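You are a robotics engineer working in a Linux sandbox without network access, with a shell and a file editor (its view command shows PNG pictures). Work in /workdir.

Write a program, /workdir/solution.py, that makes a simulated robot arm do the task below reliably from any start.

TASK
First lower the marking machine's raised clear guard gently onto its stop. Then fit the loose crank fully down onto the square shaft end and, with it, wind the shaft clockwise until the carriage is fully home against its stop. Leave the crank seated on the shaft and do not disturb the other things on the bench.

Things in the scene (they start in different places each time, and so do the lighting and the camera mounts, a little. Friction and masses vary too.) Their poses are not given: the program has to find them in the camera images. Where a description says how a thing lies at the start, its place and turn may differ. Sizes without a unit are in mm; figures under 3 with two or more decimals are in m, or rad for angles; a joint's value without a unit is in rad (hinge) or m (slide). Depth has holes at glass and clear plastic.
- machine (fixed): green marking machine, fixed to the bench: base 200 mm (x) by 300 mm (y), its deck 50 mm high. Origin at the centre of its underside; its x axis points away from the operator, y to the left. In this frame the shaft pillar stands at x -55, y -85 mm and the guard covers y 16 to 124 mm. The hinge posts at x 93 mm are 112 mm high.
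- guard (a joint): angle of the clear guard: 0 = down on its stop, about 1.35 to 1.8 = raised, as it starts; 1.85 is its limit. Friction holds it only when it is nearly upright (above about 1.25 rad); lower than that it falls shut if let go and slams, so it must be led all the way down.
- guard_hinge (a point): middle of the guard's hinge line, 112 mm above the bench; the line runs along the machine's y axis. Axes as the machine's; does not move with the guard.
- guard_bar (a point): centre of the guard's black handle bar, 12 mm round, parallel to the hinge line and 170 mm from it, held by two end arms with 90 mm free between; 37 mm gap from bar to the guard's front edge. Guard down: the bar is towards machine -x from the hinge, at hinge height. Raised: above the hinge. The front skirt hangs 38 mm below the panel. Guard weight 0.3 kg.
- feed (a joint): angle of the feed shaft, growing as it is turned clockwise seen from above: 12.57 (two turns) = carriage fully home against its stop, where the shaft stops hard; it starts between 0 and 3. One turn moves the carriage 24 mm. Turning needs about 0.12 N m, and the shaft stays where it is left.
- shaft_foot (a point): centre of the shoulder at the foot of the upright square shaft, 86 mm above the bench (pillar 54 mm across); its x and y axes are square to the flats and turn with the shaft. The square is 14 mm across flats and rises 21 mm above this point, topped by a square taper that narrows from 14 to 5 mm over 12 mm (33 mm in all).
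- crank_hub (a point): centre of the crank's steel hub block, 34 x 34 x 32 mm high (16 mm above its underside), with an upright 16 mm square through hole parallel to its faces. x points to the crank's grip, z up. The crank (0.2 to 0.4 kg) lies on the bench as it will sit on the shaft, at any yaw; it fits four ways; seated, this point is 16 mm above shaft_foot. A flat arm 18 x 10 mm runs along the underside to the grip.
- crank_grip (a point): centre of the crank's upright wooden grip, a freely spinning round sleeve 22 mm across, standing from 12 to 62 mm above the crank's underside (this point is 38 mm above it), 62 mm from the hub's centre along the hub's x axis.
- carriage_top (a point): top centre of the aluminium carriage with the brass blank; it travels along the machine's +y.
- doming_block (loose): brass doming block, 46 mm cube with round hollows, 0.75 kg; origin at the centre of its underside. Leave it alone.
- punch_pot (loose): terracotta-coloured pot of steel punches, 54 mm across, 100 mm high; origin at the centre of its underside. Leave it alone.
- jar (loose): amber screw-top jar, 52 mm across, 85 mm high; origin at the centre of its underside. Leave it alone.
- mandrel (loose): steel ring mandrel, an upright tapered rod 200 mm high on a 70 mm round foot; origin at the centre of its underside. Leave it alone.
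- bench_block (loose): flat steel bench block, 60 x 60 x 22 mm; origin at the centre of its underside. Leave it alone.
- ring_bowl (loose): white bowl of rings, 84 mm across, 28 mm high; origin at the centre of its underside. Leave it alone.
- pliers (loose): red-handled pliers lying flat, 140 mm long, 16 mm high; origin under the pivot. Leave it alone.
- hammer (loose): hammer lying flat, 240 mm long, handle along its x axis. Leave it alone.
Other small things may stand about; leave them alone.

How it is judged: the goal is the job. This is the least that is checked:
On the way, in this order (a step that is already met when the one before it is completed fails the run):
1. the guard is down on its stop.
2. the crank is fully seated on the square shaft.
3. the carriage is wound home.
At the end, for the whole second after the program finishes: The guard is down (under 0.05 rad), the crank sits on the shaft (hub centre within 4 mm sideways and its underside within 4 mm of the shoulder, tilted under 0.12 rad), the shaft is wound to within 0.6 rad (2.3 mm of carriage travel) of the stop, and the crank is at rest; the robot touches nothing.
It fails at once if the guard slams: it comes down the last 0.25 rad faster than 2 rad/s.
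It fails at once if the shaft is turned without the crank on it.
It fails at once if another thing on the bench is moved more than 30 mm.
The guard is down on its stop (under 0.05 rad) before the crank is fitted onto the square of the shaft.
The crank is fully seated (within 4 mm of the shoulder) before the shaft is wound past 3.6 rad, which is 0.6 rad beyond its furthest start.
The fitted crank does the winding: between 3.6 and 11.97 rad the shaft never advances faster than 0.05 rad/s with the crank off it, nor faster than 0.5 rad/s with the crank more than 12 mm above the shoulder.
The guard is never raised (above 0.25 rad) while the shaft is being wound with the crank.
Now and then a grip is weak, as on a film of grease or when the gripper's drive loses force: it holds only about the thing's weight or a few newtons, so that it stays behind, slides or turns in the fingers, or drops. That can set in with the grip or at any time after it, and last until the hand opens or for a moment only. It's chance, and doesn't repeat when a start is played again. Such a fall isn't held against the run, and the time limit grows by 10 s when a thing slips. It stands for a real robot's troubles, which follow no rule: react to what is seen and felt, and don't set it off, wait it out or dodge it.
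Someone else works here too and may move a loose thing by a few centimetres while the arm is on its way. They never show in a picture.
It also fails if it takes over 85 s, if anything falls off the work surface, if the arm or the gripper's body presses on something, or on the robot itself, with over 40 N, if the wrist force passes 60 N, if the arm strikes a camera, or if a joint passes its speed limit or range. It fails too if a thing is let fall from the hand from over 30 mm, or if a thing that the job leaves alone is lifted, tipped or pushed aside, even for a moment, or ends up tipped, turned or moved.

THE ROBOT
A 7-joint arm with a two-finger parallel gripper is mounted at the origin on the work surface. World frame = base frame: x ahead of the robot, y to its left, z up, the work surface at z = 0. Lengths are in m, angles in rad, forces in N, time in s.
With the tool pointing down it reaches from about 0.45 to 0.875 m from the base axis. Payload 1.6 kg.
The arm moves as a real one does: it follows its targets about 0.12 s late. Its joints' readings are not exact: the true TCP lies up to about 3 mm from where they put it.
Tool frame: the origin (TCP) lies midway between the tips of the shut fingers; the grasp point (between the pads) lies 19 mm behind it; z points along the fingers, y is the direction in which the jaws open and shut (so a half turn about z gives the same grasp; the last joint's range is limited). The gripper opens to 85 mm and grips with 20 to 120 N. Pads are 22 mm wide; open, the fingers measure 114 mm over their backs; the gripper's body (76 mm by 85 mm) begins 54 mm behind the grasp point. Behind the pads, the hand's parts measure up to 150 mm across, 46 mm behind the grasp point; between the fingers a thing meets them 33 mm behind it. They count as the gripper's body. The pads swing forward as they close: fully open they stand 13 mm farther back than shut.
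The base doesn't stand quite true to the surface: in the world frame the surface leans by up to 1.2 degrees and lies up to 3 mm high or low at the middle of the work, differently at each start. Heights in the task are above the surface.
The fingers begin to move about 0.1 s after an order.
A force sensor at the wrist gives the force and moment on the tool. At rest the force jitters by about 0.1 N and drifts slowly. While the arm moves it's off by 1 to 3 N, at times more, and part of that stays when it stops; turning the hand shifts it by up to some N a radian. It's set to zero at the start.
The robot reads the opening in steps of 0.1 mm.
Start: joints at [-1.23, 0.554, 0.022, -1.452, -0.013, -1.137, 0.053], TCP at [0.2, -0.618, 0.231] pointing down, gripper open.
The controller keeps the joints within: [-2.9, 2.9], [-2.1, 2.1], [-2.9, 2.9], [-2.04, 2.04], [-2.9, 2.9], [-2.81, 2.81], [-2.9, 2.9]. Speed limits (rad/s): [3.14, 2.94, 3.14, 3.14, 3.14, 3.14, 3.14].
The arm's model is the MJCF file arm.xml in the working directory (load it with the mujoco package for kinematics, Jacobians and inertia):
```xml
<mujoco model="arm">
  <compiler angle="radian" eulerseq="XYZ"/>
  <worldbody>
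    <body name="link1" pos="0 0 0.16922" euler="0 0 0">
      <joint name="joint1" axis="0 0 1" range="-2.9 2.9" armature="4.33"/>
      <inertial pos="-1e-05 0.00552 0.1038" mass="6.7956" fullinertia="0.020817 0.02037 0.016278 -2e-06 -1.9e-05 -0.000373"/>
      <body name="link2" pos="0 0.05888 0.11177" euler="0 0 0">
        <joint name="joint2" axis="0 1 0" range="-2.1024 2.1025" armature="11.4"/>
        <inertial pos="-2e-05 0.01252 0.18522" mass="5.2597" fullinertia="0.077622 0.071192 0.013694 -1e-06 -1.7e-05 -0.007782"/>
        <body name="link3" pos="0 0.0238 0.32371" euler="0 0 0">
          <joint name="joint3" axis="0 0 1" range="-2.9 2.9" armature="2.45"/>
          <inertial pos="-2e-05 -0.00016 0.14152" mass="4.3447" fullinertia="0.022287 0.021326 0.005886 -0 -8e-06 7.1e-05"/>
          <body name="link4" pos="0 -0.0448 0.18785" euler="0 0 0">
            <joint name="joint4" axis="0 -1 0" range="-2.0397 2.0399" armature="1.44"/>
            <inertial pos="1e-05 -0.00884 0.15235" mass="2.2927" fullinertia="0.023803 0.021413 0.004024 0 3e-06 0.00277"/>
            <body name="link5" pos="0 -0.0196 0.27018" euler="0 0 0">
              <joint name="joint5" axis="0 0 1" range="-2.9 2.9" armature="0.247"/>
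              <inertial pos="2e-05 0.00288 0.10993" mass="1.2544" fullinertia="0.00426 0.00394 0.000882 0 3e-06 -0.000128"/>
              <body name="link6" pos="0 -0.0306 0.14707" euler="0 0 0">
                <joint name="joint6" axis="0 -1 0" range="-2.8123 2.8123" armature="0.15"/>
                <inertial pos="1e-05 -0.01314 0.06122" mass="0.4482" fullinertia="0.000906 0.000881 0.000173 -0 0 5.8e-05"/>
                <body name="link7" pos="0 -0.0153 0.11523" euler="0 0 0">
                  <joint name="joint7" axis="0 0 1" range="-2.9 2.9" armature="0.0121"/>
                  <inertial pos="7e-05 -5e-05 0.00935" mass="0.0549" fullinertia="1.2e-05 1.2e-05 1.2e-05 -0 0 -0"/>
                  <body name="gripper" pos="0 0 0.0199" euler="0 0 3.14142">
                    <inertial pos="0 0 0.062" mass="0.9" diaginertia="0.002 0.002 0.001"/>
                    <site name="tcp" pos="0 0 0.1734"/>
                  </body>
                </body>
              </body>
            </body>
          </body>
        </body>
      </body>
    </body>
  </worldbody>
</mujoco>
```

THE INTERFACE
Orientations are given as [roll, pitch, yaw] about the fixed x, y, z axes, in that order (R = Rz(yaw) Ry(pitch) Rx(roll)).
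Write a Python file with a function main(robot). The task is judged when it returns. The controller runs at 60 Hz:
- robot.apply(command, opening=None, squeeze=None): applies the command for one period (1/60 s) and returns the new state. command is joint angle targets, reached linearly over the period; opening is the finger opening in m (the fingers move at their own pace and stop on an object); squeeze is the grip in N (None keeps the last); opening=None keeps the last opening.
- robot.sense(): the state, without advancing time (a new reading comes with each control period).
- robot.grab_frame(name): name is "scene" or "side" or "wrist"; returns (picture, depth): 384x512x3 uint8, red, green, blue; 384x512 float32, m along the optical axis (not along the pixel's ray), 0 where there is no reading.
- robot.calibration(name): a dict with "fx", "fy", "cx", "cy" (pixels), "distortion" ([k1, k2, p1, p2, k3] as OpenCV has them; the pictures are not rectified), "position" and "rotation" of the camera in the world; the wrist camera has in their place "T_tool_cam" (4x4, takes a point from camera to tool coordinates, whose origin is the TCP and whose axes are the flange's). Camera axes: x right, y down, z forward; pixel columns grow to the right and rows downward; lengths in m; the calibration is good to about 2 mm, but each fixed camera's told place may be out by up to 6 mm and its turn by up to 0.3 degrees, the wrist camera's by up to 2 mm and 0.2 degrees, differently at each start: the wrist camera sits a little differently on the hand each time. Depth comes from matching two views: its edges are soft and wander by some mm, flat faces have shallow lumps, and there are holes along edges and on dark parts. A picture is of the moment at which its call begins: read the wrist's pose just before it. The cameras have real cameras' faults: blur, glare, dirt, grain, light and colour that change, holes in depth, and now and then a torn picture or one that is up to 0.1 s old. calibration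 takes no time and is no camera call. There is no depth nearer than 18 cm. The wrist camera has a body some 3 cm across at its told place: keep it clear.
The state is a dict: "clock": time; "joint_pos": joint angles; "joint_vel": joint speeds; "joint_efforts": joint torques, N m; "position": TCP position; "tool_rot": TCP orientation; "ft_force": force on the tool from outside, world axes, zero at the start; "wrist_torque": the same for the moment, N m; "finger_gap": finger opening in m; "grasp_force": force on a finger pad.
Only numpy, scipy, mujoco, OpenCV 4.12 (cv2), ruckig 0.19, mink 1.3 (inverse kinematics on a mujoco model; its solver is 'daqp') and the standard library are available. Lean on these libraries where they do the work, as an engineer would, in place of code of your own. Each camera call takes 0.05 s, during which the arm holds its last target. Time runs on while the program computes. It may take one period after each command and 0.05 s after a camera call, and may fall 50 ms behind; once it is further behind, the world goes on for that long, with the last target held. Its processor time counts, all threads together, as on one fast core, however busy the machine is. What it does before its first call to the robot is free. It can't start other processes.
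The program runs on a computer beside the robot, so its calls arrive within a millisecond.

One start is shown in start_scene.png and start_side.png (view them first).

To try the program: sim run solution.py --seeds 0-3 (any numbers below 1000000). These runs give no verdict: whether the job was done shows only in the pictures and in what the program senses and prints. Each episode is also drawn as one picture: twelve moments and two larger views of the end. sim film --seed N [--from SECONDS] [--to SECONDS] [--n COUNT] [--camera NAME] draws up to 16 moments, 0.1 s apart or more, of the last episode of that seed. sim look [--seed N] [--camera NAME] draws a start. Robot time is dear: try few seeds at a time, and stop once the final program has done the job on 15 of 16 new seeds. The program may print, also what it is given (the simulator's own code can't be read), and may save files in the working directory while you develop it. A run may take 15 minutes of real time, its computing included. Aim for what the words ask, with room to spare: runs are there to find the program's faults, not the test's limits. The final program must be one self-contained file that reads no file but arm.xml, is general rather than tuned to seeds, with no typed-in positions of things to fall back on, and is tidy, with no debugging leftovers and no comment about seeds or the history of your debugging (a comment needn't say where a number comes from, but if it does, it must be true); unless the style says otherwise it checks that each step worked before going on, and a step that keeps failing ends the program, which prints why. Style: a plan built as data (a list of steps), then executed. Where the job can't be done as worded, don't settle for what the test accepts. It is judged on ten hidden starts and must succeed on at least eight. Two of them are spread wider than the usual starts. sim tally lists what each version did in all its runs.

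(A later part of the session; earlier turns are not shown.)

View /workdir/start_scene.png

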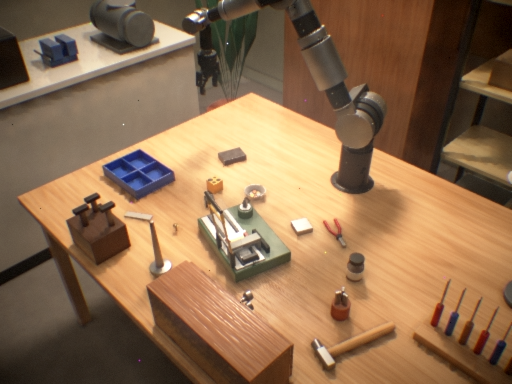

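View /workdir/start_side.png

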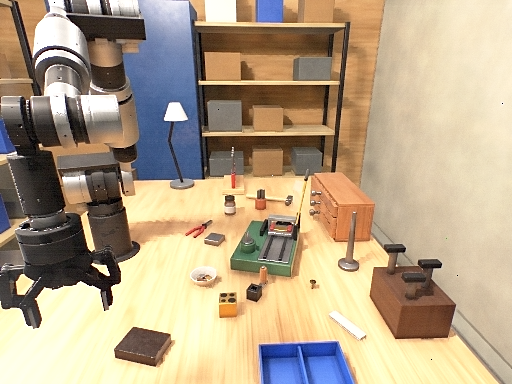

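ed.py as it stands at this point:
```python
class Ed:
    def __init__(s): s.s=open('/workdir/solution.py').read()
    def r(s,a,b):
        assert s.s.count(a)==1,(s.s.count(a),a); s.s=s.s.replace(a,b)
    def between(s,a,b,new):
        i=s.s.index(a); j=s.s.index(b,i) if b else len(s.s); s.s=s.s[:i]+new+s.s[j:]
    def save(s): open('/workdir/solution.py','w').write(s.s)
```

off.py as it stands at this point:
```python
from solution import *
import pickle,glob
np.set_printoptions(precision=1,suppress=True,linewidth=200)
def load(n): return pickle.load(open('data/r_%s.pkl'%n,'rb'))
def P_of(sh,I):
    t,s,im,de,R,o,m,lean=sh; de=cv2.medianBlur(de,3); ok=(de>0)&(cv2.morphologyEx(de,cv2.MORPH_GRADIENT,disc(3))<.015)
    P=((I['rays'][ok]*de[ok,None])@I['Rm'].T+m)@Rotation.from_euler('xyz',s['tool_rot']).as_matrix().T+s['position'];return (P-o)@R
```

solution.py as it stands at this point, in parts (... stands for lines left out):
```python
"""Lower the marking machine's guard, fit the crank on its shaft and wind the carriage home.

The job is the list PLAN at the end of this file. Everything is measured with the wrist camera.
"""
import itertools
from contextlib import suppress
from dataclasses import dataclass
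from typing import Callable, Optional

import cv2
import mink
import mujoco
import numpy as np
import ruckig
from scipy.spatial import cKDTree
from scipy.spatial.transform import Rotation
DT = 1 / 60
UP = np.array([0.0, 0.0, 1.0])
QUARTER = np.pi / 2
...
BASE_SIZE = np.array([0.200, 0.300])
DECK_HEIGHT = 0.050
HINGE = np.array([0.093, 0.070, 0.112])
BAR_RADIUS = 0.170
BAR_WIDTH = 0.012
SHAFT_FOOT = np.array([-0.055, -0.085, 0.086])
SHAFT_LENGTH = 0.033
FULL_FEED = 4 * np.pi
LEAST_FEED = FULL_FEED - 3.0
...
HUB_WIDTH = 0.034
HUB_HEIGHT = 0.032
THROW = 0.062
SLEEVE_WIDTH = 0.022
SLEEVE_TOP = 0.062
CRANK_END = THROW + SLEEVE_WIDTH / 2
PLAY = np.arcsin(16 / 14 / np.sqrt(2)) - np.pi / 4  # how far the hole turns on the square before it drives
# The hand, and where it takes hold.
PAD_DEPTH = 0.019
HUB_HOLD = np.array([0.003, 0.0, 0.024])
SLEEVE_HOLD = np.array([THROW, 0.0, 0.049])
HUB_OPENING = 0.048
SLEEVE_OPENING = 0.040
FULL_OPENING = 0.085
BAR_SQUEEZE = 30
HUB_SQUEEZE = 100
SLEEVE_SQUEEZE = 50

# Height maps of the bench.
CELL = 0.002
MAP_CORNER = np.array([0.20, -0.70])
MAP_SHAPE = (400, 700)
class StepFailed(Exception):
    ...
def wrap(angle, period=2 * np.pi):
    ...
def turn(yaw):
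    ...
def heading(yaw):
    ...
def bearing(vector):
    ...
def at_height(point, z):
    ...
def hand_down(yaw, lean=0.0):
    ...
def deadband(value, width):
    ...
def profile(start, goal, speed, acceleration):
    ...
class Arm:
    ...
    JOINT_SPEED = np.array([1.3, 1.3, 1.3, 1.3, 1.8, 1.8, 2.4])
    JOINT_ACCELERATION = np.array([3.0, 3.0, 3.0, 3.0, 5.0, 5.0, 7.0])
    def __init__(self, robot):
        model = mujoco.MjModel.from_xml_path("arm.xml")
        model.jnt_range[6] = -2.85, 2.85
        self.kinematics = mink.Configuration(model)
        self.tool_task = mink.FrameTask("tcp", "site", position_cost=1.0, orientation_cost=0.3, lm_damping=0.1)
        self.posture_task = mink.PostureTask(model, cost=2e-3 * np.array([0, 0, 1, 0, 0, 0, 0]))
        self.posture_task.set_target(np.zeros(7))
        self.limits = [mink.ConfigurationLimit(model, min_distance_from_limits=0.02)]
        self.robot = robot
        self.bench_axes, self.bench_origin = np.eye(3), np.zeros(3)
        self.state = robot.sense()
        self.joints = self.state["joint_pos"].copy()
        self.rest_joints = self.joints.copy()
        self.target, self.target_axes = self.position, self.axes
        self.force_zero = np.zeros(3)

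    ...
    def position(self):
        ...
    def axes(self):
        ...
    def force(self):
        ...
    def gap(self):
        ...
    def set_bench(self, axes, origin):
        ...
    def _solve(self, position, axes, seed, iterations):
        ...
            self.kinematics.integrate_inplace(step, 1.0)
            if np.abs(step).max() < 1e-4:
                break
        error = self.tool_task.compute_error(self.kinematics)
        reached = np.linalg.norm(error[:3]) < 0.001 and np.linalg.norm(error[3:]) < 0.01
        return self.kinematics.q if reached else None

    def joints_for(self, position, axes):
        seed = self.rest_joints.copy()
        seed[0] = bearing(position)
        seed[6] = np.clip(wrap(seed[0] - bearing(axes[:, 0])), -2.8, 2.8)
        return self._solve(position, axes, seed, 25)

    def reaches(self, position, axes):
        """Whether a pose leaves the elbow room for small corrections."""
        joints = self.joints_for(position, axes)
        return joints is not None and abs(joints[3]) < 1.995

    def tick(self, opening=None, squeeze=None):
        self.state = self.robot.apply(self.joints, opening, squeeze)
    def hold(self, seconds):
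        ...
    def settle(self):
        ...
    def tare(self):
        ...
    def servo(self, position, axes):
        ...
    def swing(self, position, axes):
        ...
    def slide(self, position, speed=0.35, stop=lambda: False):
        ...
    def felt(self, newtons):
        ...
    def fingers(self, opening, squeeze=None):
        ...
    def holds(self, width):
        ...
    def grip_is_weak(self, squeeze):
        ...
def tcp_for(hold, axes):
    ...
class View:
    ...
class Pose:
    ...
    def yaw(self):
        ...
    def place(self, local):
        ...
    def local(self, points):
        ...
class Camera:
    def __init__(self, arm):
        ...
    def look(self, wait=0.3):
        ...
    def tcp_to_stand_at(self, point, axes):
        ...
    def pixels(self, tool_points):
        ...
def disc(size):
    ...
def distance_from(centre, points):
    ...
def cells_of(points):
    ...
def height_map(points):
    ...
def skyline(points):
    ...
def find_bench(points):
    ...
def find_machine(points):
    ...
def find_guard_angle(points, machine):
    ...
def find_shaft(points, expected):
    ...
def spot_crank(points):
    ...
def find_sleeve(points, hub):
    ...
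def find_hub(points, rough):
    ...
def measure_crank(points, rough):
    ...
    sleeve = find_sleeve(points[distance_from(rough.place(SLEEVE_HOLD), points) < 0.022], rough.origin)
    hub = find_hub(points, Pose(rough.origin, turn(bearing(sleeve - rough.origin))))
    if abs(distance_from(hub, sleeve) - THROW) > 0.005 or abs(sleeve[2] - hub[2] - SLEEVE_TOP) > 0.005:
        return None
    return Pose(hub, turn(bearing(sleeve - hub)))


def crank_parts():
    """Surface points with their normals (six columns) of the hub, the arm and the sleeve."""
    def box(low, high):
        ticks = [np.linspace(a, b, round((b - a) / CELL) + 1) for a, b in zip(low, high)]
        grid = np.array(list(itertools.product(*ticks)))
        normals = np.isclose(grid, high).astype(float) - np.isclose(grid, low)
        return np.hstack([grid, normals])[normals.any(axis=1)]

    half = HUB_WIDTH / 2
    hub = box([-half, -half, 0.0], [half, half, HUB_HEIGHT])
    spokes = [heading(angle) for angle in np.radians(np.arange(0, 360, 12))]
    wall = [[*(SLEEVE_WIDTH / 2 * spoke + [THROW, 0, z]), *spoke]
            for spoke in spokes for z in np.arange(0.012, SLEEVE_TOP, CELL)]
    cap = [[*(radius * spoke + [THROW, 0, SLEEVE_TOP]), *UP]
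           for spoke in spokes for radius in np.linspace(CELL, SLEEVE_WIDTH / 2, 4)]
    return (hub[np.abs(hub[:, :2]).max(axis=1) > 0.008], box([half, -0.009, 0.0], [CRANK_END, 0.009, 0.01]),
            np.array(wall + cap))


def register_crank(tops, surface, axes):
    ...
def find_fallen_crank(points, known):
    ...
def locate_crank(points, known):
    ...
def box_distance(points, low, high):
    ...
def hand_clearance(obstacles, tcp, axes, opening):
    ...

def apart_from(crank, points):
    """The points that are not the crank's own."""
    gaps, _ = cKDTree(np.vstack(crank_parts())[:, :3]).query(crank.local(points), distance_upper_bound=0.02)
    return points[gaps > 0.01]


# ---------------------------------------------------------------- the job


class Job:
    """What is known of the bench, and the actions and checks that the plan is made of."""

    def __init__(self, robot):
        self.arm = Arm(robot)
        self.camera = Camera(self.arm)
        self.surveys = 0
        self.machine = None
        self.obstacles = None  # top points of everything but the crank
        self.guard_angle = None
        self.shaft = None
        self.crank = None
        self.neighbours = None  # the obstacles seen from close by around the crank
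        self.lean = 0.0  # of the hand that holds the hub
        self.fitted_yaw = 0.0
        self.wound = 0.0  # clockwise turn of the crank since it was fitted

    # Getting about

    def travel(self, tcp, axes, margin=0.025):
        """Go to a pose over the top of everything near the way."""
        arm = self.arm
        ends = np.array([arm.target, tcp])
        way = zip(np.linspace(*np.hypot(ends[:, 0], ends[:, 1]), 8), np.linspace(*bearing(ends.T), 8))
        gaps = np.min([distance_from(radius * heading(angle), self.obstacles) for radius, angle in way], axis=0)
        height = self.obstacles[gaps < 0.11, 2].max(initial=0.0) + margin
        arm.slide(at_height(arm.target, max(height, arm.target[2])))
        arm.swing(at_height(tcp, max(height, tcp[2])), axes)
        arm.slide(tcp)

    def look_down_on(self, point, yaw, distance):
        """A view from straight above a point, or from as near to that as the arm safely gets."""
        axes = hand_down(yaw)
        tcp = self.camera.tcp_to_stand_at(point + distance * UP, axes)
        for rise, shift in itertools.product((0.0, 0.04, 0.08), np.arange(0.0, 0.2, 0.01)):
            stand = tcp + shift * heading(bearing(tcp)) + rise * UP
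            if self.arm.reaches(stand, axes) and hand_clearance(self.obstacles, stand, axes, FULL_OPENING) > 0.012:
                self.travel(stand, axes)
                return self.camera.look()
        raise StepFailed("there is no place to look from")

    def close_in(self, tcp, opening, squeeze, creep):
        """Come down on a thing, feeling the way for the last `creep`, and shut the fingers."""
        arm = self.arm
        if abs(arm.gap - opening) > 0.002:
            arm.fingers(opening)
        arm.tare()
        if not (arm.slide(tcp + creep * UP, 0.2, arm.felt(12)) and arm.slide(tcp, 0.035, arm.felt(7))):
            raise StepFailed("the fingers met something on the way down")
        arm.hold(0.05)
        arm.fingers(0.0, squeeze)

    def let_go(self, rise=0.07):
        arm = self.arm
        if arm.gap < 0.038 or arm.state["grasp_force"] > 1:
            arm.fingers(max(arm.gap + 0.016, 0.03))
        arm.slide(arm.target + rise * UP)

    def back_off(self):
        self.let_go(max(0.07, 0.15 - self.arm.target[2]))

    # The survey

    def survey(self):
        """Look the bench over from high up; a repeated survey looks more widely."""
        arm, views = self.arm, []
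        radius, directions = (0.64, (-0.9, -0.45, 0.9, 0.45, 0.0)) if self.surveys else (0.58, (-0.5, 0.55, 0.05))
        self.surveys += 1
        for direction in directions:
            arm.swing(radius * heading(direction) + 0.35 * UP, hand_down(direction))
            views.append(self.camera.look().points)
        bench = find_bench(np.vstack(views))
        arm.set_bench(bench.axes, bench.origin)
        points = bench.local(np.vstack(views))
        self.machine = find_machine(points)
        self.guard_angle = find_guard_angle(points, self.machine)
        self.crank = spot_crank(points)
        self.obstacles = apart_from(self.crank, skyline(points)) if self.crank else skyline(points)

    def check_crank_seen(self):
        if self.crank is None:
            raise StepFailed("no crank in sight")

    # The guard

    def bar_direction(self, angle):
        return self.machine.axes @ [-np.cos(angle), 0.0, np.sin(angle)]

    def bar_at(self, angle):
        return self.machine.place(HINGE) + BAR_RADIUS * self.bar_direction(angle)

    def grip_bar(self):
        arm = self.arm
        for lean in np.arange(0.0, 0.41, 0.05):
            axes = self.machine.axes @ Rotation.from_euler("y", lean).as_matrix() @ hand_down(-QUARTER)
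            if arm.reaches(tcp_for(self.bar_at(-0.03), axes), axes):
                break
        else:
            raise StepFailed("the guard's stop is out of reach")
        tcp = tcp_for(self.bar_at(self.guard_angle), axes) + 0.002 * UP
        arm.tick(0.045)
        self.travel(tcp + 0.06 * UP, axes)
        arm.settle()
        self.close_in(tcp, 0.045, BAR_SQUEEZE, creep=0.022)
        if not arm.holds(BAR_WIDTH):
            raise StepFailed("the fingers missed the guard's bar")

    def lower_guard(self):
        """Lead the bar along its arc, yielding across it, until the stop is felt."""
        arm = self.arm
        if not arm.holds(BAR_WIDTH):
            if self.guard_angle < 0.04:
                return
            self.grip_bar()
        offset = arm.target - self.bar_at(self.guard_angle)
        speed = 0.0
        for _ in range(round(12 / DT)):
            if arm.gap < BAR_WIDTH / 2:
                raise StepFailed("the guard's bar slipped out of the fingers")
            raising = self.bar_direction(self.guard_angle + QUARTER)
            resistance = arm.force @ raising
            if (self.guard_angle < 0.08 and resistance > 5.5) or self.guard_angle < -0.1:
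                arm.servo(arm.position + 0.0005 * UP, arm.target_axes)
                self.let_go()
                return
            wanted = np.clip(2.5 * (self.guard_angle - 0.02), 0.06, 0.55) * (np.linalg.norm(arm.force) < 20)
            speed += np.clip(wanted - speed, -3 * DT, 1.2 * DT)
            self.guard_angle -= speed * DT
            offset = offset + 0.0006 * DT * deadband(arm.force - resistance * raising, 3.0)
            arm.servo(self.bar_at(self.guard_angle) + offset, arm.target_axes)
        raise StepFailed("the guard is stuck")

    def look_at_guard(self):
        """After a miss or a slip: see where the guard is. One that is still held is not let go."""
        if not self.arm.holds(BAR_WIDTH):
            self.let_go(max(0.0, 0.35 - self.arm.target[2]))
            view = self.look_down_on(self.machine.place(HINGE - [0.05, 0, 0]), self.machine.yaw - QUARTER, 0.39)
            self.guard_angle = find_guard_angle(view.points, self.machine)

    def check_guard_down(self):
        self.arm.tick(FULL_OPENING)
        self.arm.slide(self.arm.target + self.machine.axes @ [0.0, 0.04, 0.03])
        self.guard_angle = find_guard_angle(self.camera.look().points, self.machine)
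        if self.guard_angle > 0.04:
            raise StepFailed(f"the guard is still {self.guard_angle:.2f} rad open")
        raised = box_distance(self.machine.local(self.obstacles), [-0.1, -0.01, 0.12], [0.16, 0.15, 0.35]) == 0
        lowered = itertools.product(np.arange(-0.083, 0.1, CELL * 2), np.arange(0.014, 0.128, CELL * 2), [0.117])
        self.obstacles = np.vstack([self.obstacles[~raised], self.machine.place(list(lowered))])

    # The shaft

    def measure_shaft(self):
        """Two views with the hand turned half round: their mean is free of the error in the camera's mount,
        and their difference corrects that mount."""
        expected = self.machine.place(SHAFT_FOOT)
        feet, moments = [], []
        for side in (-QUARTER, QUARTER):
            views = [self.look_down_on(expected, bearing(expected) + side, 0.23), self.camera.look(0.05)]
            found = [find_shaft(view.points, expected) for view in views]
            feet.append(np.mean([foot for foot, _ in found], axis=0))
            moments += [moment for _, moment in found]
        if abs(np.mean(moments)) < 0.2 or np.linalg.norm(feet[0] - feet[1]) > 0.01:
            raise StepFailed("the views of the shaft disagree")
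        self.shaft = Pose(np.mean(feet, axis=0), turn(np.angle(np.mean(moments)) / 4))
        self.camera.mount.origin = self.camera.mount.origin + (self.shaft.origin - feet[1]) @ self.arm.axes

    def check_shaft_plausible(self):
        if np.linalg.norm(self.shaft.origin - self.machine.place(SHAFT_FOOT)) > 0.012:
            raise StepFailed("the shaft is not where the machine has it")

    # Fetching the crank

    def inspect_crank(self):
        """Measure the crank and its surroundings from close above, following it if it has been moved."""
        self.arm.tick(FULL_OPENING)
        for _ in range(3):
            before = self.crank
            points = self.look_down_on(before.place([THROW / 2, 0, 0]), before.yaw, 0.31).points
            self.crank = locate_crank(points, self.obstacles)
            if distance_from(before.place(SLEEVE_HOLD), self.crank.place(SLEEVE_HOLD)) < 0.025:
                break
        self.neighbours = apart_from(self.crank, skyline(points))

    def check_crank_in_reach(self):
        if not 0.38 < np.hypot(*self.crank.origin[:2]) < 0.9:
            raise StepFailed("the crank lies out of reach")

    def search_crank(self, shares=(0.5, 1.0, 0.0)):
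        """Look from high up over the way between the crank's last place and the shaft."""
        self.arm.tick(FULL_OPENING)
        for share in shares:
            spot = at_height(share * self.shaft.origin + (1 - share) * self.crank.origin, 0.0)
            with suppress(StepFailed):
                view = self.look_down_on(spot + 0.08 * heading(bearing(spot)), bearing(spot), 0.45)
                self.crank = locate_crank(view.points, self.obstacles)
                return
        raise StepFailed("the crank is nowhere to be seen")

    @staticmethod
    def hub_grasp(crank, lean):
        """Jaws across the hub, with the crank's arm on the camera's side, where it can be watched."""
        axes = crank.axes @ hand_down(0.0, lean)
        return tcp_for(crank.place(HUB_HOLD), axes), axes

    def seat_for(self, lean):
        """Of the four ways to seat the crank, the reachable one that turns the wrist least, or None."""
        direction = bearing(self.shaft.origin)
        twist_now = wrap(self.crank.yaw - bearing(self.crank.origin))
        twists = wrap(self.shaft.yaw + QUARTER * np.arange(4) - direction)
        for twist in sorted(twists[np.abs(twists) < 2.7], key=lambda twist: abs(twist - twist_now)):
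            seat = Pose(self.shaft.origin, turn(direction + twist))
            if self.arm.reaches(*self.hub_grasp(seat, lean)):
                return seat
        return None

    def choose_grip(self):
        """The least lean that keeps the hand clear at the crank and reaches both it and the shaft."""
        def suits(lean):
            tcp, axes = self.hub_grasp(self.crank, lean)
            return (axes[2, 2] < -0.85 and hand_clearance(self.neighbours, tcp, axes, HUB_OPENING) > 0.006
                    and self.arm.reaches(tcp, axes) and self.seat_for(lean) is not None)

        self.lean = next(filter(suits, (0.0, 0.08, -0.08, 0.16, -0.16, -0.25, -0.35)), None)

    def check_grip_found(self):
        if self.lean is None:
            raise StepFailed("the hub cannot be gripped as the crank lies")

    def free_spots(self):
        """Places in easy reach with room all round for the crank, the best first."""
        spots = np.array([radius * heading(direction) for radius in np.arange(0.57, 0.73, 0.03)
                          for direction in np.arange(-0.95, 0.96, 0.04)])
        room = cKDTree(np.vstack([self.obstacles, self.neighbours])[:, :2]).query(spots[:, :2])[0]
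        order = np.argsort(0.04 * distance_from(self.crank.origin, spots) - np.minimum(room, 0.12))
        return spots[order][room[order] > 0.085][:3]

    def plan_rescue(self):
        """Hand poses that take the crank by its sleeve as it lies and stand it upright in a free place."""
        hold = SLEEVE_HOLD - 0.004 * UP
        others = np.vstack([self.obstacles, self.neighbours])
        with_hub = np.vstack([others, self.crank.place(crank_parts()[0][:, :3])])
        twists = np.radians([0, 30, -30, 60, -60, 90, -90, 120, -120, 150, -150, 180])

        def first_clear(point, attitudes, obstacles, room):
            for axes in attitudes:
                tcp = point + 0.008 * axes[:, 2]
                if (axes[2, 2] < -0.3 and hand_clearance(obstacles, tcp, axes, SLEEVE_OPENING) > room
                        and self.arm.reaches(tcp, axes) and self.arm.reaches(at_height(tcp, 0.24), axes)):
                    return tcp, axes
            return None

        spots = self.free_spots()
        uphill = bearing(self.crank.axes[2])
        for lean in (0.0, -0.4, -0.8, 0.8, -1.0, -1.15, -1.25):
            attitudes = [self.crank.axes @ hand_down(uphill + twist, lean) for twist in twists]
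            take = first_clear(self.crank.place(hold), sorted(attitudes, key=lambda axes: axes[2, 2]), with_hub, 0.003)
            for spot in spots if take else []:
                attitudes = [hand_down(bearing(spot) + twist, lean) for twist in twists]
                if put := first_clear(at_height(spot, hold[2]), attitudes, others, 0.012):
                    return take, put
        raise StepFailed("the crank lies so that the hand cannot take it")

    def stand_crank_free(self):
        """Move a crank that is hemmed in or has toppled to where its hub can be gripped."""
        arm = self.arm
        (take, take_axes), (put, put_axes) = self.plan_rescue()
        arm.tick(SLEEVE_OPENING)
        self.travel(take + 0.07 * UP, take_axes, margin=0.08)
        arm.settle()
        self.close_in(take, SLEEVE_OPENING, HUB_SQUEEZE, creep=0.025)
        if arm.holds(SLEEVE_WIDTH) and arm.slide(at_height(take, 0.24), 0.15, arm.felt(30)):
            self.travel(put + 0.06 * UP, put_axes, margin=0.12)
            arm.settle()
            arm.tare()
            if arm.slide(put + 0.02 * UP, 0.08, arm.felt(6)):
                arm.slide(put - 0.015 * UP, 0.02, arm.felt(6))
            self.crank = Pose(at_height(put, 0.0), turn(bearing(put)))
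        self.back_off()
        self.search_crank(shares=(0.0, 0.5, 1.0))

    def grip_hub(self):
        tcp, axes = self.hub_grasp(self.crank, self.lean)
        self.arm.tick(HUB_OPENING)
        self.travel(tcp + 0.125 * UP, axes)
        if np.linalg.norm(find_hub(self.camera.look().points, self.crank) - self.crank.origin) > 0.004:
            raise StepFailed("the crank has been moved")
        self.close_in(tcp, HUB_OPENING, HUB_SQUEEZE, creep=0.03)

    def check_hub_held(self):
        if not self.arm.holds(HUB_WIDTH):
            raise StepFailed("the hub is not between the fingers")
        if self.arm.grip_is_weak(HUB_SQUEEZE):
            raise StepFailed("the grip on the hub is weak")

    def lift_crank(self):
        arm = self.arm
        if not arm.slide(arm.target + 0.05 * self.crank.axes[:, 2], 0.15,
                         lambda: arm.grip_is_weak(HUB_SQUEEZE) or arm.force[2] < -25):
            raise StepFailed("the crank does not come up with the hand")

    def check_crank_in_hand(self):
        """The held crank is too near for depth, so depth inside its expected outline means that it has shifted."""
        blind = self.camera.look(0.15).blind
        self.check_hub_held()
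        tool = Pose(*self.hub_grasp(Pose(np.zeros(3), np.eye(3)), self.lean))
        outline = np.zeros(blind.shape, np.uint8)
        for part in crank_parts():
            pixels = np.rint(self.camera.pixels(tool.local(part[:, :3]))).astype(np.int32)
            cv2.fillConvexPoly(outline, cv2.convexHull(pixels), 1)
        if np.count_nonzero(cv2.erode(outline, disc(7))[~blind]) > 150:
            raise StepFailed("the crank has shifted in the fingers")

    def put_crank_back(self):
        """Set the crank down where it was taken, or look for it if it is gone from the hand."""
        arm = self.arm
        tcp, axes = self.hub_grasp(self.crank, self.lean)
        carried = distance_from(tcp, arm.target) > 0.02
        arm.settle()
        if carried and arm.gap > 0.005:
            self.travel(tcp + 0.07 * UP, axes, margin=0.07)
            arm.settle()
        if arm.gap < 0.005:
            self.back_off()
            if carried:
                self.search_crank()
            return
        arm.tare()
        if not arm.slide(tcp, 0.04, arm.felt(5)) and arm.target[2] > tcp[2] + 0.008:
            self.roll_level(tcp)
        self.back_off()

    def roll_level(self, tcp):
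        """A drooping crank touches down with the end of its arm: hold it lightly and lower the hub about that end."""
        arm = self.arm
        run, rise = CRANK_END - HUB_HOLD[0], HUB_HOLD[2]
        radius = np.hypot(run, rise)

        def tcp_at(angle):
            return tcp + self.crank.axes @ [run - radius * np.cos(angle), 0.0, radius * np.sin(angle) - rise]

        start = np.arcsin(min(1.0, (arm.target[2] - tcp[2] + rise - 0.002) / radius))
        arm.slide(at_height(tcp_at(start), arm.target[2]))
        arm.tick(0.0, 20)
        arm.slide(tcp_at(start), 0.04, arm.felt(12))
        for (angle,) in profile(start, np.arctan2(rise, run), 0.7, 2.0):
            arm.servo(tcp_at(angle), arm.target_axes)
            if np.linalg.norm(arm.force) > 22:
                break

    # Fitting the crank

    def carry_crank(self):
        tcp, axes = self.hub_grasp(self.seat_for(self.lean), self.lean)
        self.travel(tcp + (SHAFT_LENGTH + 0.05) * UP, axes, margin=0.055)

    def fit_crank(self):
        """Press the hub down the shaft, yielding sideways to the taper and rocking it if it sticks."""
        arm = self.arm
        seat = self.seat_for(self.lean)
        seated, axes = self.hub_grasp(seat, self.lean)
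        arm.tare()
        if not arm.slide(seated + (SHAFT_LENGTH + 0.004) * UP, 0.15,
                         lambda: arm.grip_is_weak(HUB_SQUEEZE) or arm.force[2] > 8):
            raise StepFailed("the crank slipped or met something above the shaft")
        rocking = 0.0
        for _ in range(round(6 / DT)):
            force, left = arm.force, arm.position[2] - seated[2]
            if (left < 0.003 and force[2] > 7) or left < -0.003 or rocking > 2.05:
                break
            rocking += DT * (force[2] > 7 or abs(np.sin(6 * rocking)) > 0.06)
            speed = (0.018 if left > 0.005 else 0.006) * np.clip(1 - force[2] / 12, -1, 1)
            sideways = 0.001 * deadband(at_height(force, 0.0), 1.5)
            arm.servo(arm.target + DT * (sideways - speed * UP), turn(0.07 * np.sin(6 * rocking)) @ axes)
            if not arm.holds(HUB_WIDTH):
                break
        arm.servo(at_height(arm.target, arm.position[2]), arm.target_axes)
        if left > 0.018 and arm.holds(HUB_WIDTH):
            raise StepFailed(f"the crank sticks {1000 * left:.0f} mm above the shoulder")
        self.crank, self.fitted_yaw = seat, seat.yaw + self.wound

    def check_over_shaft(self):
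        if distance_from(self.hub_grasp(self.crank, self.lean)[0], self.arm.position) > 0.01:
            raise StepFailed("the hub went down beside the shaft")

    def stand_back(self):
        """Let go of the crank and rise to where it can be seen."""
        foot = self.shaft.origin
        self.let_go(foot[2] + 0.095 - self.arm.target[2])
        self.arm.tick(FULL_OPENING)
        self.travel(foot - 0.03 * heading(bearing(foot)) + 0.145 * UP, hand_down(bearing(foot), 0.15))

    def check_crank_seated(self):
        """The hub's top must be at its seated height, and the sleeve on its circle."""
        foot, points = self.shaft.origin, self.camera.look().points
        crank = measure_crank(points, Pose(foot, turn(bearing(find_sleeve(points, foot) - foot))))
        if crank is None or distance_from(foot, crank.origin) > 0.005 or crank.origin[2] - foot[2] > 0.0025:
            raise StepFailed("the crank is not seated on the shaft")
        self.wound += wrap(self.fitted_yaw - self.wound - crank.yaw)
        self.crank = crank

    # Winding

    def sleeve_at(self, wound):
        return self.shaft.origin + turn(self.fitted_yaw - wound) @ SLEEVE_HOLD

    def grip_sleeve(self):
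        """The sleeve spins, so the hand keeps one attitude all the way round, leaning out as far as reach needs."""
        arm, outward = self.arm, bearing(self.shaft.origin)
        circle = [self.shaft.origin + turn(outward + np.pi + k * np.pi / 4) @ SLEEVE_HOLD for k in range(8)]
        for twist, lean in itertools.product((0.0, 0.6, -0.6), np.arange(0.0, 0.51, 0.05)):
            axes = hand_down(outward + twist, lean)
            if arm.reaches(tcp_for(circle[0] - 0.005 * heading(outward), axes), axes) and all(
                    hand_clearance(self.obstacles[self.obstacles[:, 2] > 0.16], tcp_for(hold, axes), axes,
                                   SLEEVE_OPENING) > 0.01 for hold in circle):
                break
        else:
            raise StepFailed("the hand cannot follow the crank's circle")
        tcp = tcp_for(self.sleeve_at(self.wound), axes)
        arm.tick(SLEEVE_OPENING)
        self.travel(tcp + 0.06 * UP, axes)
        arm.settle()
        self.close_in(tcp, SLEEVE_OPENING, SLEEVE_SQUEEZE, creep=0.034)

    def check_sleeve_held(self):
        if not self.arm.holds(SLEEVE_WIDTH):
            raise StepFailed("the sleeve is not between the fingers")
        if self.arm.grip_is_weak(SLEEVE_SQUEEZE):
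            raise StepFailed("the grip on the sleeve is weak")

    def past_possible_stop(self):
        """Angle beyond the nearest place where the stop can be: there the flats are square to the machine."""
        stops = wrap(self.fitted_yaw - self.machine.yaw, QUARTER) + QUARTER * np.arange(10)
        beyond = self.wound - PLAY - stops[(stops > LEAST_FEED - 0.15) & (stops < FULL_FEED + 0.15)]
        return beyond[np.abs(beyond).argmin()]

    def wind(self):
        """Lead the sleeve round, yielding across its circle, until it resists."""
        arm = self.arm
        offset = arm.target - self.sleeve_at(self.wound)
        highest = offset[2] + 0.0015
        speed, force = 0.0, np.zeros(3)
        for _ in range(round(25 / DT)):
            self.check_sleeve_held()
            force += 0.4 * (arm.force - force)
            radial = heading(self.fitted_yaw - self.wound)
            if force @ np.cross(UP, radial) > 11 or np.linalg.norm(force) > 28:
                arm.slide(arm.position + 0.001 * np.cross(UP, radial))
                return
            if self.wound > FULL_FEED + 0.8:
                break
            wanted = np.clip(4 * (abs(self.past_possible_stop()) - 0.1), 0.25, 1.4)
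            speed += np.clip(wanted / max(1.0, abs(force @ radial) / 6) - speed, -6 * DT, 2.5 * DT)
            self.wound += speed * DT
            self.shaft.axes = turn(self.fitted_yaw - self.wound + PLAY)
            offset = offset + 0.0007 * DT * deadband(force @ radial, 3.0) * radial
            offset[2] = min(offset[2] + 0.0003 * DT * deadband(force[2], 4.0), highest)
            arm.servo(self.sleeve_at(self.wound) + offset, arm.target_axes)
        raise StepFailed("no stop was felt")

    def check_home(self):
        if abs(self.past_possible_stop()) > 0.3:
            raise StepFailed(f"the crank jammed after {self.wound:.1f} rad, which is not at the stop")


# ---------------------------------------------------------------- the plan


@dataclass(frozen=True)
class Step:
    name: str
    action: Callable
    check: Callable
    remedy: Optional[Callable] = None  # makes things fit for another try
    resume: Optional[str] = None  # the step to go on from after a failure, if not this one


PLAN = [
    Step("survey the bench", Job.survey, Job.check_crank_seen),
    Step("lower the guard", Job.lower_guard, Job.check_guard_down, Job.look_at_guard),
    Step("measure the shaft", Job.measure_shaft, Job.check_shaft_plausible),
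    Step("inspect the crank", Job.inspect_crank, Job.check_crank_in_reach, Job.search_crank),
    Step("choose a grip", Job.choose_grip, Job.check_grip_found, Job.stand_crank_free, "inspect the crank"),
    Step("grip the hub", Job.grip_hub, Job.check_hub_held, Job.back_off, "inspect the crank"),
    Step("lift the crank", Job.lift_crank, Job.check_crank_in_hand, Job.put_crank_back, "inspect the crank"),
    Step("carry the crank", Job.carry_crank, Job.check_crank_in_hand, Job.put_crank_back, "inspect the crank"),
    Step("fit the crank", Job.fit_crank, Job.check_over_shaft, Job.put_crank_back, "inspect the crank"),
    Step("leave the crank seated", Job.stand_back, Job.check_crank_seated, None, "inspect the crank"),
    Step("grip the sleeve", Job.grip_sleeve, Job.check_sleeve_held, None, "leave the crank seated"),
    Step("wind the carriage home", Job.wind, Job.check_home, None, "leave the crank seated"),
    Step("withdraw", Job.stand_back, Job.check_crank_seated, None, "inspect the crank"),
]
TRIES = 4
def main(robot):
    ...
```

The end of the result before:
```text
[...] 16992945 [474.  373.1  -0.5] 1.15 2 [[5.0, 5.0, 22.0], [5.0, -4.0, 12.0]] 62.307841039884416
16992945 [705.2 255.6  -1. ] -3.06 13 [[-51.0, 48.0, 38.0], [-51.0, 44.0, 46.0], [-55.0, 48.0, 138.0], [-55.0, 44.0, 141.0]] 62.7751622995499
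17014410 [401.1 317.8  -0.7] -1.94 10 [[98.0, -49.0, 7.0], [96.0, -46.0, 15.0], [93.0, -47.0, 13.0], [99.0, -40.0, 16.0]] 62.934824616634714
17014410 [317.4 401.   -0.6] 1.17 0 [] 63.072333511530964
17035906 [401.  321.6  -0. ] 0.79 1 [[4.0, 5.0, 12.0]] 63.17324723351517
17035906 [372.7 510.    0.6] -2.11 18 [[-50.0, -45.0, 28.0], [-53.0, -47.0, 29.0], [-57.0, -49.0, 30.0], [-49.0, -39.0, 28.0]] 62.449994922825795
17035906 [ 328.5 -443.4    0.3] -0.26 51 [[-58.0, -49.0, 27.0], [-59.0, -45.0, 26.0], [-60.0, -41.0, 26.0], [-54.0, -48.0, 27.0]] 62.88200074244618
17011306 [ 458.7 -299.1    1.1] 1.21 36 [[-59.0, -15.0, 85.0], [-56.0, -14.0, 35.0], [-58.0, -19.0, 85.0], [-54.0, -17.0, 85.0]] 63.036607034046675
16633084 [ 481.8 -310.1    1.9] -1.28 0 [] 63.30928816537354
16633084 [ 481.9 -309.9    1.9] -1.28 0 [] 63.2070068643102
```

```bash
cd /workdir; python3 - <<'E'
from ed import Ed
e=Ed()
e.between("    gaps, _ = cKDTree(np.vstack(crank_parts())","# ---------------------------------------------------------------- the job",'''    local = crank.local(points)
    gaps = [box_distance(local, part[:, :3].min(axis=0), part[:, :3].max(axis=0)) for part in crank_parts()]
    return points[np.min(gaps, axis=0) > 0.009]


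''')
e.r("def crank_parts","@cache\ndef crank_parts")
e.r("from typing","from functools import cache\nfrom typing")
e.r("np.minimum(room, 0.12)","np.minimum(room, 0.14)")
e.r("room[order] > 0.085","room[order] > 0.09")
e.r('''        arm.fingers(0.0, squeeze)
''','''        arm.fingers(0.0, LIGHT_SQUEEZE)
        arm.tick(0.0, squeeze)
        arm.hold(0.2)
''')
e.r("BAR_SQUEEZE = 30\n","LIGHT_SQUEEZE = 20\nBAR_SQUEEZE = 30\n")
e.r("arm.tick(0.0, 20)","arm.tick(0.0, LIGHT_SQUEEZE)")
e.save()
E
cat > fake.py <<'E'
from off import *
class Fake:
    def __init__(s):
        s.m=mujoco.MjModel.from_xml_path('arm.xml');s.d=mujoco.MjData(s.m);s.d.qpos[:]=[-1.23,.554,.022,-1.452,-.013,-1.137,.053];s.log=[]
        s.c=pickle.load(open(glob.glob('data/p0_*')[0],'rb'))['wrist'][0]
    def sense(s):
        mujoco.mj_kinematics(s.m,s.d)
        return dict(joint_pos=s.d.qpos.copy(),position=s.d.site_xpos[0].copy(),tool_rot=Rotation.from_matrix(s.d.site_xmat[0].reshape(3,3)).as_euler('xyz'),ft_force=np.zeros(3),finger_gap=.034,grasp_force=100)
    def apply(s,q,*a): s.d.qpos[:]=q;s.log.append(s.sense());return s.log[-1]
    def calibration(s,n): return s.c
E
python3 - <<'E'
from fake import *
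import time
np.set_printoptions(precision=2)
j=Job(Fake());a=j.arm
for z in (.005,.09,.15,.35):
    ok=[r for r in np.arange(.35,.95,.005) if a.reaches(np.array([r,0,z]),hand_down(0))];print(z,min(ok),max(ok))
for tw in (2.6,2.8,2.9,3.0,3.14,-3.1,-3.0,-2.9,-2.8,-2.7):
    print(tw,[a.joints_for(np.array([r,0,.005]),hand_down(tw,l)) for r,l in((.52,0),(.7,0),(.5,-.16))])
j.neighbours=np.zeros((0,3))
for rs in (.45,.47,.49,.52):
  for rc in (.47,.49,.51,.55):
    bad=0
    for y in np.linspace(-3.14,3.14,16):
        j.shaft=Pose(np.array([rs,0,.086]),turn(y*7));j.crank=Pose(rc*heading(.6),turn(.6+y));j.choose_grip();bad+=j.lean is None
    print(rs,rc,bad,end=' | ')
print()
for n in (16916540,16992945,16951678):
    shots,log,I=load(n);sh=[s for s in shots if s[0]=='check_crank_in_hand'][0];j.camera.mount=Pose(sh[6],I['Rm']);blind=cv2.medianBlur(sh[3],3)==0
    def px(d,p):
        tool=Pose(*j.hub_grasp(Pose(np.zeros(3),np.eye(3)),sh[7]-p));o=np.zeros(blind.shape,np.uint8)
        for part in crank_parts(): cv2.fillConvexPoly(o,cv2.convexHull(np.rint(j.camera.pixels(tool.local(part[:,:3]+np.array(d)*1e-3))).astype(np.int32)),1)
        return int(np.count_nonzero(cv2.erode(o,disc(7))[~blind]))
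    print('pitch',[px([0,0,0],p) for p in(-.2,-.1,-.05,0,.05,.1,.2)],*[(k,[px(np.eye(3)[k]*d,0) for d in(-8,-4,-2,-1,0,1,2,4,8)]) for k in range(3)])
E
```

```text
0.005 0.5100000000000001 0.9250000000000005
0.09 0.5000000000000001 0.9200000000000005
0.15 0.4800000000000001 0.9100000000000005
0.35 0.35 0.8450000000000004
2.6 [array([ 0.05,  0.68, -0.  , -1.97,  0.  , -0.5 , -2.55]), array([ 0.04,  0.89,  0.  , -1.44, -0.  , -0.81, -2.56]), array([ 0.  ,  0.71,  0.  , -1.89,  0.13, -0.68, -2.7 ])]
2.8 [array([ 0.05,  0.68, -0.  , -1.97,  0.  , -0.5 , -2.75]), array([ 0.04,  0.89,  0.  , -1.44, -0.  , -0.81, -2.76]), array([ 0.  ,  0.71,  0.02, -1.89,  0.06, -0.69, -2.83])]
2.9 [array([ 0.04,  0.67,  0.01, -1.97, -0.02, -0.5 , -2.83]), array([ 0.02,  0.88,  0.04, -1.45, -0.04, -0.8 , -2.83]), array([-0.05,  0.69,  0.11, -1.92, -0.04, -0.69, -2.83])]
3.0 [array([-0.02,  0.66,  0.1 , -2.  , -0.13, -0.49, -2.83]), array([-0.06,  0.87,  0.17, -1.49, -0.18, -0.8 , -2.83]), array([-0.1 ,  0.68,  0.19, -1.94, -0.14, -0.69, -2.83])]
3.14 [None, array([-0.18,  0.85,  0.35, -1.54, -0.36, -0.81, -2.83]), array([-0.18,  0.68,  0.31, -1.97, -0.28, -0.7 , -2.83])]
-3.1 [array([ 0.25,  0.75, -0.28, -1.89,  0.36, -0.56,  2.83]), array([ 0.26,  1.01, -0.42, -1.33,  0.46, -0.89,  2.83]), array([ 0.3 ,  0.81, -0.36, -1.8 ,  0.37, -0.76,  2.83])]
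-3.0 [array([ 0.19,  0.72, -0.19, -1.91,  0.25, -0.53,  2.83]), array([ 0.19,  0.96, -0.28, -1.37,  0.3 , -0.85,  2.83]), array([ 0.25,  0.78, -0.27, -1.82,  0.26, -0.73,  2.83])]
-2.9 [array([ 0.13,  0.7 , -0.1 , -1.94,  0.14, -0.51,  2.83]), array([ 0.12,  0.92, -0.14, -1.4 ,  0.15, -0.83,  2.83]), array([ 0.21,  0.76, -0.19, -1.85,  0.16, -0.71,  2.83])]
-2.8 [array([ 0.07,  0.68, -0.02, -1.96,  0.03, -0.5 ,  2.83]), array([ 0.05,  0.89, -0.01, -1.44,  0.01, -0.81,  2.83]), array([ 0.16,  0.74, -0.11, -1.87,  0.05, -0.69,  2.83])]
-2.7 [array([ 0.05,  0.68, -0.  , -1.97,  0.  , -0.5 ,  2.75]), array([ 0.04,  0.89,  0.  , -1.44, -0.  , -0.81,  2.74]), array([ 0.11,  0.72, -0.03, -1.9 , -0.05, -0.67,  2.83])]
0.45 0.47 12 | 0.45 0.49 10 | 0.45 0.51 8 | 0.45 0.55 4 | 0.47 0.47 9 | 0.47 0.49 5 | 0.47 0.51 3 | 0.47 0.55 1 | 0.49 0.47 6 | 0.49 0.49 2 | 0.49 0.51 0 | 0.49 0.55 0 | 0.52 0.47 6 | 0.52 0.49 2 | 0.52 0.51 0 | 0.52 0.55 0 | 
pitch [1133, 555, 211, 1, 32, 106, 207] (0, [928, 326, 97, 36, 1, 11, 104, 348, 993]) (1, [1823, 765, 279, 67, 1, 61, 259, 793, 1928]) (2, [57, 23, 0, 0, 1, 7, 27, 162, 765])
pitch [1231, 623, 318, 50, 19, 74, 170] (0, [1136, 550, 232, 125, 50, 2, 51, 287, 973]) (1, [1812, 750, 257, 75, 50, 158, 346, 872, 1995]) (2, [39, 4, 8, 27, 50, 91, 146, 370, 1005])
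pitch [1250, 598, 290, 33, 3, 54, 143] (0, [1200, 586, 256, 100, 33, 0, 15, 246, 987]) (1, [1833, 760, 259, 58, 33, 136, 324, 825, 1938]) (2, [22, 0, 2, 13, 33, 67, 135, 409, 1021])
```

```bash
cd /workdir; python3 - <<'E'
from fake import *
np.set_printoptions(precision=2)
j=Job(Fake());a=j.arm
for s in (0,-.3,-.5,-.7,-1.):
    a.posture_task.set_target(np.array([0,0,s,0,0,0,0.]));a.rest_joints[2]=s
    print(s,[(z,)+tuple(np.round(np.percentile([r for r in np.arange(.35,.95,.005) if a.reaches(np.array([r,0,z]),hand_down(0))],[0,100]),3).tolist()) for z in (.005,.09,.35)])
    for p in ([.52,0,.005],[.5,0,.1],[.7,0,.005],[.58,0,.35],[.75,0,.3]):
        q=a.joints_for(np.array(p),hand_down(0));print('   ',p,q,a.kinematics.data.body('link4').xpos)
E
```

```text
0 [(0.005, 0.51, 0.925), (0.09, 0.5, 0.92), (0.35, 0.35, 0.845)]
    [0.52, 0, 0.005] [ 0.05  0.68 -0.   -1.97  0.   -0.5   0.05] [0.32 0.05 0.68]
    [0.5, 0, 0.1] [ 0.06  0.48 -0.   -1.98  0.   -0.68  0.06] [0.24 0.05 0.73]
    [0.7, 0, 0.005] [ 0.04  0.89  0.   -1.44 -0.   -0.81  0.04] [0.4  0.05 0.6 ]
    [0.58, 0, 0.35] [ 0.05  0.35 -0.   -1.47  0.   -1.32  0.05] [0.17 0.05 0.76]
    [0.75, 0, 0.3] [ 0.04  0.72  0.   -0.99 -0.   -1.43  0.04] [0.33 0.05 0.67]
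-0.3 [(0.005, 0.475, 0.93), (0.09, 0.47, 0.92), (0.35, 0.35, 0.85)]
    [0.52, 0, 0.005] [ 0.26  0.76 -0.3  -1.88  0.39 -0.56 -0.29] [0.32 0.13 0.66]
    [0.5, 0, 0.1] [ 0.28  0.56 -0.3  -1.91  0.24 -0.71 -0.17] [0.24 0.11 0.72]
    [0.7, 0, 0.005] [ 0.2   0.97 -0.3  -1.36  0.33 -0.86 -0.19] [0.4  0.12 0.58]
    [0.58, 0, 0.35] [ 0.25  0.41 -0.3  -1.41  0.12 -1.33 -0.05] [0.18 0.09 0.75]
    [0.75, 0, 0.3] [ 0.16  0.79 -0.3  -0.93  0.21 -1.46 -0.08] [0.34 0.1  0.65]
-0.5 [(0.005, 0.455, 0.93), (0.09, 0.45, 0.92), (0.35, 0.35, 0.85)]
    [0.52, 0, 0.005] [ 0.39  0.83 -0.5  -1.83  0.63 -0.64 -0.5 ] [0.32 0.18 0.64]
    [0.5, 0, 0.1] [ 0.41  0.63 -0.5  -1.86  0.43 -0.76 -0.32] [0.24 0.15 0.71]
    [0.7, 0, 0.005] [ 0.3   1.04 -0.5  -1.31  0.55 -0.92 -0.32] [0.4  0.17 0.56]
    [0.58, 0, 0.35] [ 0.37  0.47 -0.5  -1.37  0.23 -1.35 -0.13] [0.18 0.12 0.75]
    [0.75, 0, 0.3] [ 0.23  0.84 -0.5  -0.88  0.37 -1.48 -0.15] [0.35 0.13 0.64]
-0.7 [(0.005, 0.44, 0.93), (0.09, 0.435, 0.925), (0.35, 0.35, 0.85)]
    [0.52, 0, 0.005] [ 0.5   0.94 -0.7  -1.79  0.86 -0.75 -0.67] [0.32 0.23 0.61]
    [0.5, 0, 0.1] [ 0.53  0.73 -0.7  -1.82  0.62 -0.83 -0.49] [0.25 0.2  0.68]
    [0.7, 0, 0.005] [ 0.37  1.13 -0.7  -1.27  0.76 -1.   -0.45] [0.4  0.21 0.53]
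    [0.58, 0, 0.35] [ 0.47  0.55 -0.7  -1.34  0.35 -1.38 -0.22] [0.19 0.15 0.73]
    [0.75, 0, 0.3] [ 0.28  0.91 -0.7  -0.85  0.53 -1.52 -0.22] [0.36 0.15 0.62]
-1.0 [(0.005, 0.42, 0.935), (0.09, 0.415, 0.925), (0.35, 0.35, 0.855)]
    [0.52, 0, 0.005] [ 0.62  1.14 -1.   -1.74  1.16 -0.98 -0.87] [0.33 0.31 0.53]
    [0.5, 0, 0.1] [ 0.66  0.92 -1.   -1.77  0.92 -1.   -0.72] [0.27 0.28 0.62]
    [0.7, 0, 0.005] [ 0.45  1.28 -1.   -1.23  1.07 -1.17 -0.59] [0.41 0.26 0.46]
    [0.58, 0, 0.35] [ 0.58  0.69 -1.   -1.3   0.57 -1.45 -0.38] [0.22 0.21 0.7 ]
    [0.75, 0, 0.3] [ 0.33  1.02 -1.   -0.81  0.8  -1.6  -0.33] [0.37 0.19 0.58]
```

```bash
cd /workdir; python3 - <<'E'
from ed import Ed
e=Ed()
e.r('''7.0])

''','''7.0])
    # The elbow is kept swung out to one side, which lets the hand come nearer to the base.
    POSTURE = np.array([0.35, 0.7, -0.5, -1.6, 0.45, -0.9, 0.0])

''')
e.r("        model.jnt_range[6] = -2.85, 2.85\n","        model.jnt_range[2], model.jnt_range[6] = (-1.2, 0.7), (-2.85, 2.85)\n")
e.r("set_target(np.zeros(7))","set_target(self.POSTURE)")
e.r("        self.rest_joints = self.joints.copy()\n","")
e.between("    def joints_for","    def reaches",'''    def joints_for(self, position, axes):
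        seed = self.POSTURE.copy()
        seed[0] += bearing(position)
        elbow_twist = np.interp(np.hypot(*position[:2]), (0.5, 0.65), (0.3, 0.0))
        seed[6] = np.clip(wrap(bearing(position) - bearing(axes[:, 1]) - QUARTER - elbow_twist), -2.8, 2.8)
        return self._solve(position, axes, seed, 30)

''')
e.between("    def seat_for","    def check_grip_found",'''    def choose_grip(self):
        """Choose the least lean that keeps the hand clear at the crank and reaches both it and the shaft,
        and of the four ways to seat the crank the one that turns the wrist least."""
        arm = self.arm
        seats = [Pose(self.shaft.origin, turn(self.shaft.yaw + k * QUARTER)) for k in range(4)]
        self.seat = None
        for lean in (0.0, 0.08, -0.08, 0.16, -0.16, -0.25, -0.35):
            tcp, axes = self.hub_grasp(self.crank, lean)
            if (axes[2, 2] > -0.85 or hand_clearance(self.neighbours, tcp, axes, HUB_OPENING) < 0.006
                    or not (arm.reaches(tcp, axes) and arm.reaches(at_height(tcp, 0.26), axes))):
                continue
            wrist = arm.joints_for(tcp, axes)[6]
            ways = [(arm.joints_for(*self.hub_grasp(seat, lean))[6], seat)
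                    for seat in seats if arm.reaches(*self.hub_grasp(seat, lean))]
            ways = [way for way in ways if abs(way[0]) < 2.6]
            if ways:
                self.lean, self.seat = lean, min(ways, key=lambda way: abs(way[0] - wrist))[1]
                return

''')
e.r("if self.lean is None:","if self.seat is None:")
e.r("self.hub_grasp(self.seat_for(self.lean), self.lean)","self.hub_grasp(self.seat, self.lean)")
e.r('''        arm = self.arm
        seat = self.seat_for(self.lean)
''','''        arm, seat = self.arm, self.seat
''')
e.r("        self.fitted_yaw = 0.0\n","        self.seat = None  # the pose the crank is to have on the shaft\n        self.fitted_yaw = 0.0  # of the crank on the shaft before any winding\n")
e.r("[~blind]) > 150","[~blind]) > 300")
e.save()
E
cat > stress.py <<'E'
from fake import *
import collections,sys
np.set_printoptions(precision=3)
rng=np.random.default_rng(int(sys.argv[1]));C=collections.Counter();dips=[];sp=[];leans=[]
for n in range(60):
    f=Fake();j=Job(f);a=j.arm
    j.camera.look=lambda *x:None; a.holds=lambda w:True; a.fingers=lambda *x:None; a.hold=lambda t:np.zeros(3)
    sw=a.swing
    def swing(p,A):
        k=len(f.log);z=min(p[2],a.target[2]);sw(p,A);dips.append(z-min(s['position'][2] for s in f.log[k:]))
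    a.swing=swing
    j.machine=Pose(np.array([rng.uniform(.52,.68),rng.uniform(-.1,.1),0]),turn(rng.uniform(-.5,.5)));j.guard_angle=rng.uniform(1.35,1.8)
    j.crank=Pose(rng.uniform(.47,.76)*heading(rng.choice([-1,1])*rng.uniform(.35,.85)),turn(rng.uniform(-3.14,3.14)))
    if n%3==0: j.crank.axes=turn(bearing(j.crank.origin)+rng.uniform(2.3,3.5))
    j.shaft=Pose(j.machine.place(SHAFT_FOOT),turn(rng.uniform(0,2)));j.obstacles=np.array([j.shaft.origin+.033*UP]);j.neighbours=np.zeros((0,3))
    try:
        st='sv';a.swing(.58*heading(.05)+.35*UP,hand_down(.05))
        st='bar';j.grip_bar();j.lower_guard();a.slide(a.target+j.machine.axes@[0,.04,.03])
        st='shaft'
        for s in(-1,1): j.look_down_on(j.shaft.origin,bearing(j.shaft.origin)+s*QUARTER,.23)
        st='insp';j.look_down_on(j.crank.place([.031,0,0]),j.crank.yaw,.31)
        st='choose';j.choose_grip();j.check_grip_found();leans.append(j.lean)
        st='grip';t,A=j.hub_grasp(j.crank,j.lean);j.travel(t+.125*UP,A);j.close_in(t,.034,100,.03);j.lift_crank()
        st='carry';j.carry_crank();j.fit_crank();j.stand_back()
        st='wind';j.grip_sleeve();j.wind()
    except StepFailed as e:
        if 'no stop' not in str(e): print(st,e,'rs',np.hypot(*j.shaft.origin[:2]).round(3),'rc',np.hypot(*j.crank.origin[:2]).round(3),'tw',wrap(j.crank.yaw-bearing(j.crank.origin)).round(2),j.machine.origin)
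        else: C['ok']+=1
    sp.append(abs(np.diff([s['joint_pos'] for s in f.log],axis=0)).max(0)*60)
print(C,'dip',max(dips),np.max(sp,0),collections.Counter(leans))
E
for i in 1 2 3 4; do OMP_NUM_THREADS=1 python3 stress.py $i > s$i.txt 2>&1 & done; wait; cat s?.txt
```

```text
Counter({'ok': 60}) dip 0.03331733642573392 [1.3   0.732 1.3   1.3   0.894 0.954 2.4  ] Counter({0.0: 59, -0.16: 1})
Counter({'ok': 60}) dip 0.03112032844599008 [1.3   0.748 1.3   1.194 0.955 0.948 2.4  ] Counter({0.0: 59, -0.25: 1})
Counter({'ok': 60}) dip 0.02690395587518385 [1.3   0.733 1.3   1.267 0.913 0.952 2.4  ] Counter({0.0: 59, -0.08: 1})
Counter({'ok': 60}) dip 0.01984188915292473 [1.3   0.697 1.3   1.3   0.971 0.958 2.4  ] Counter({0.0: 60})
```

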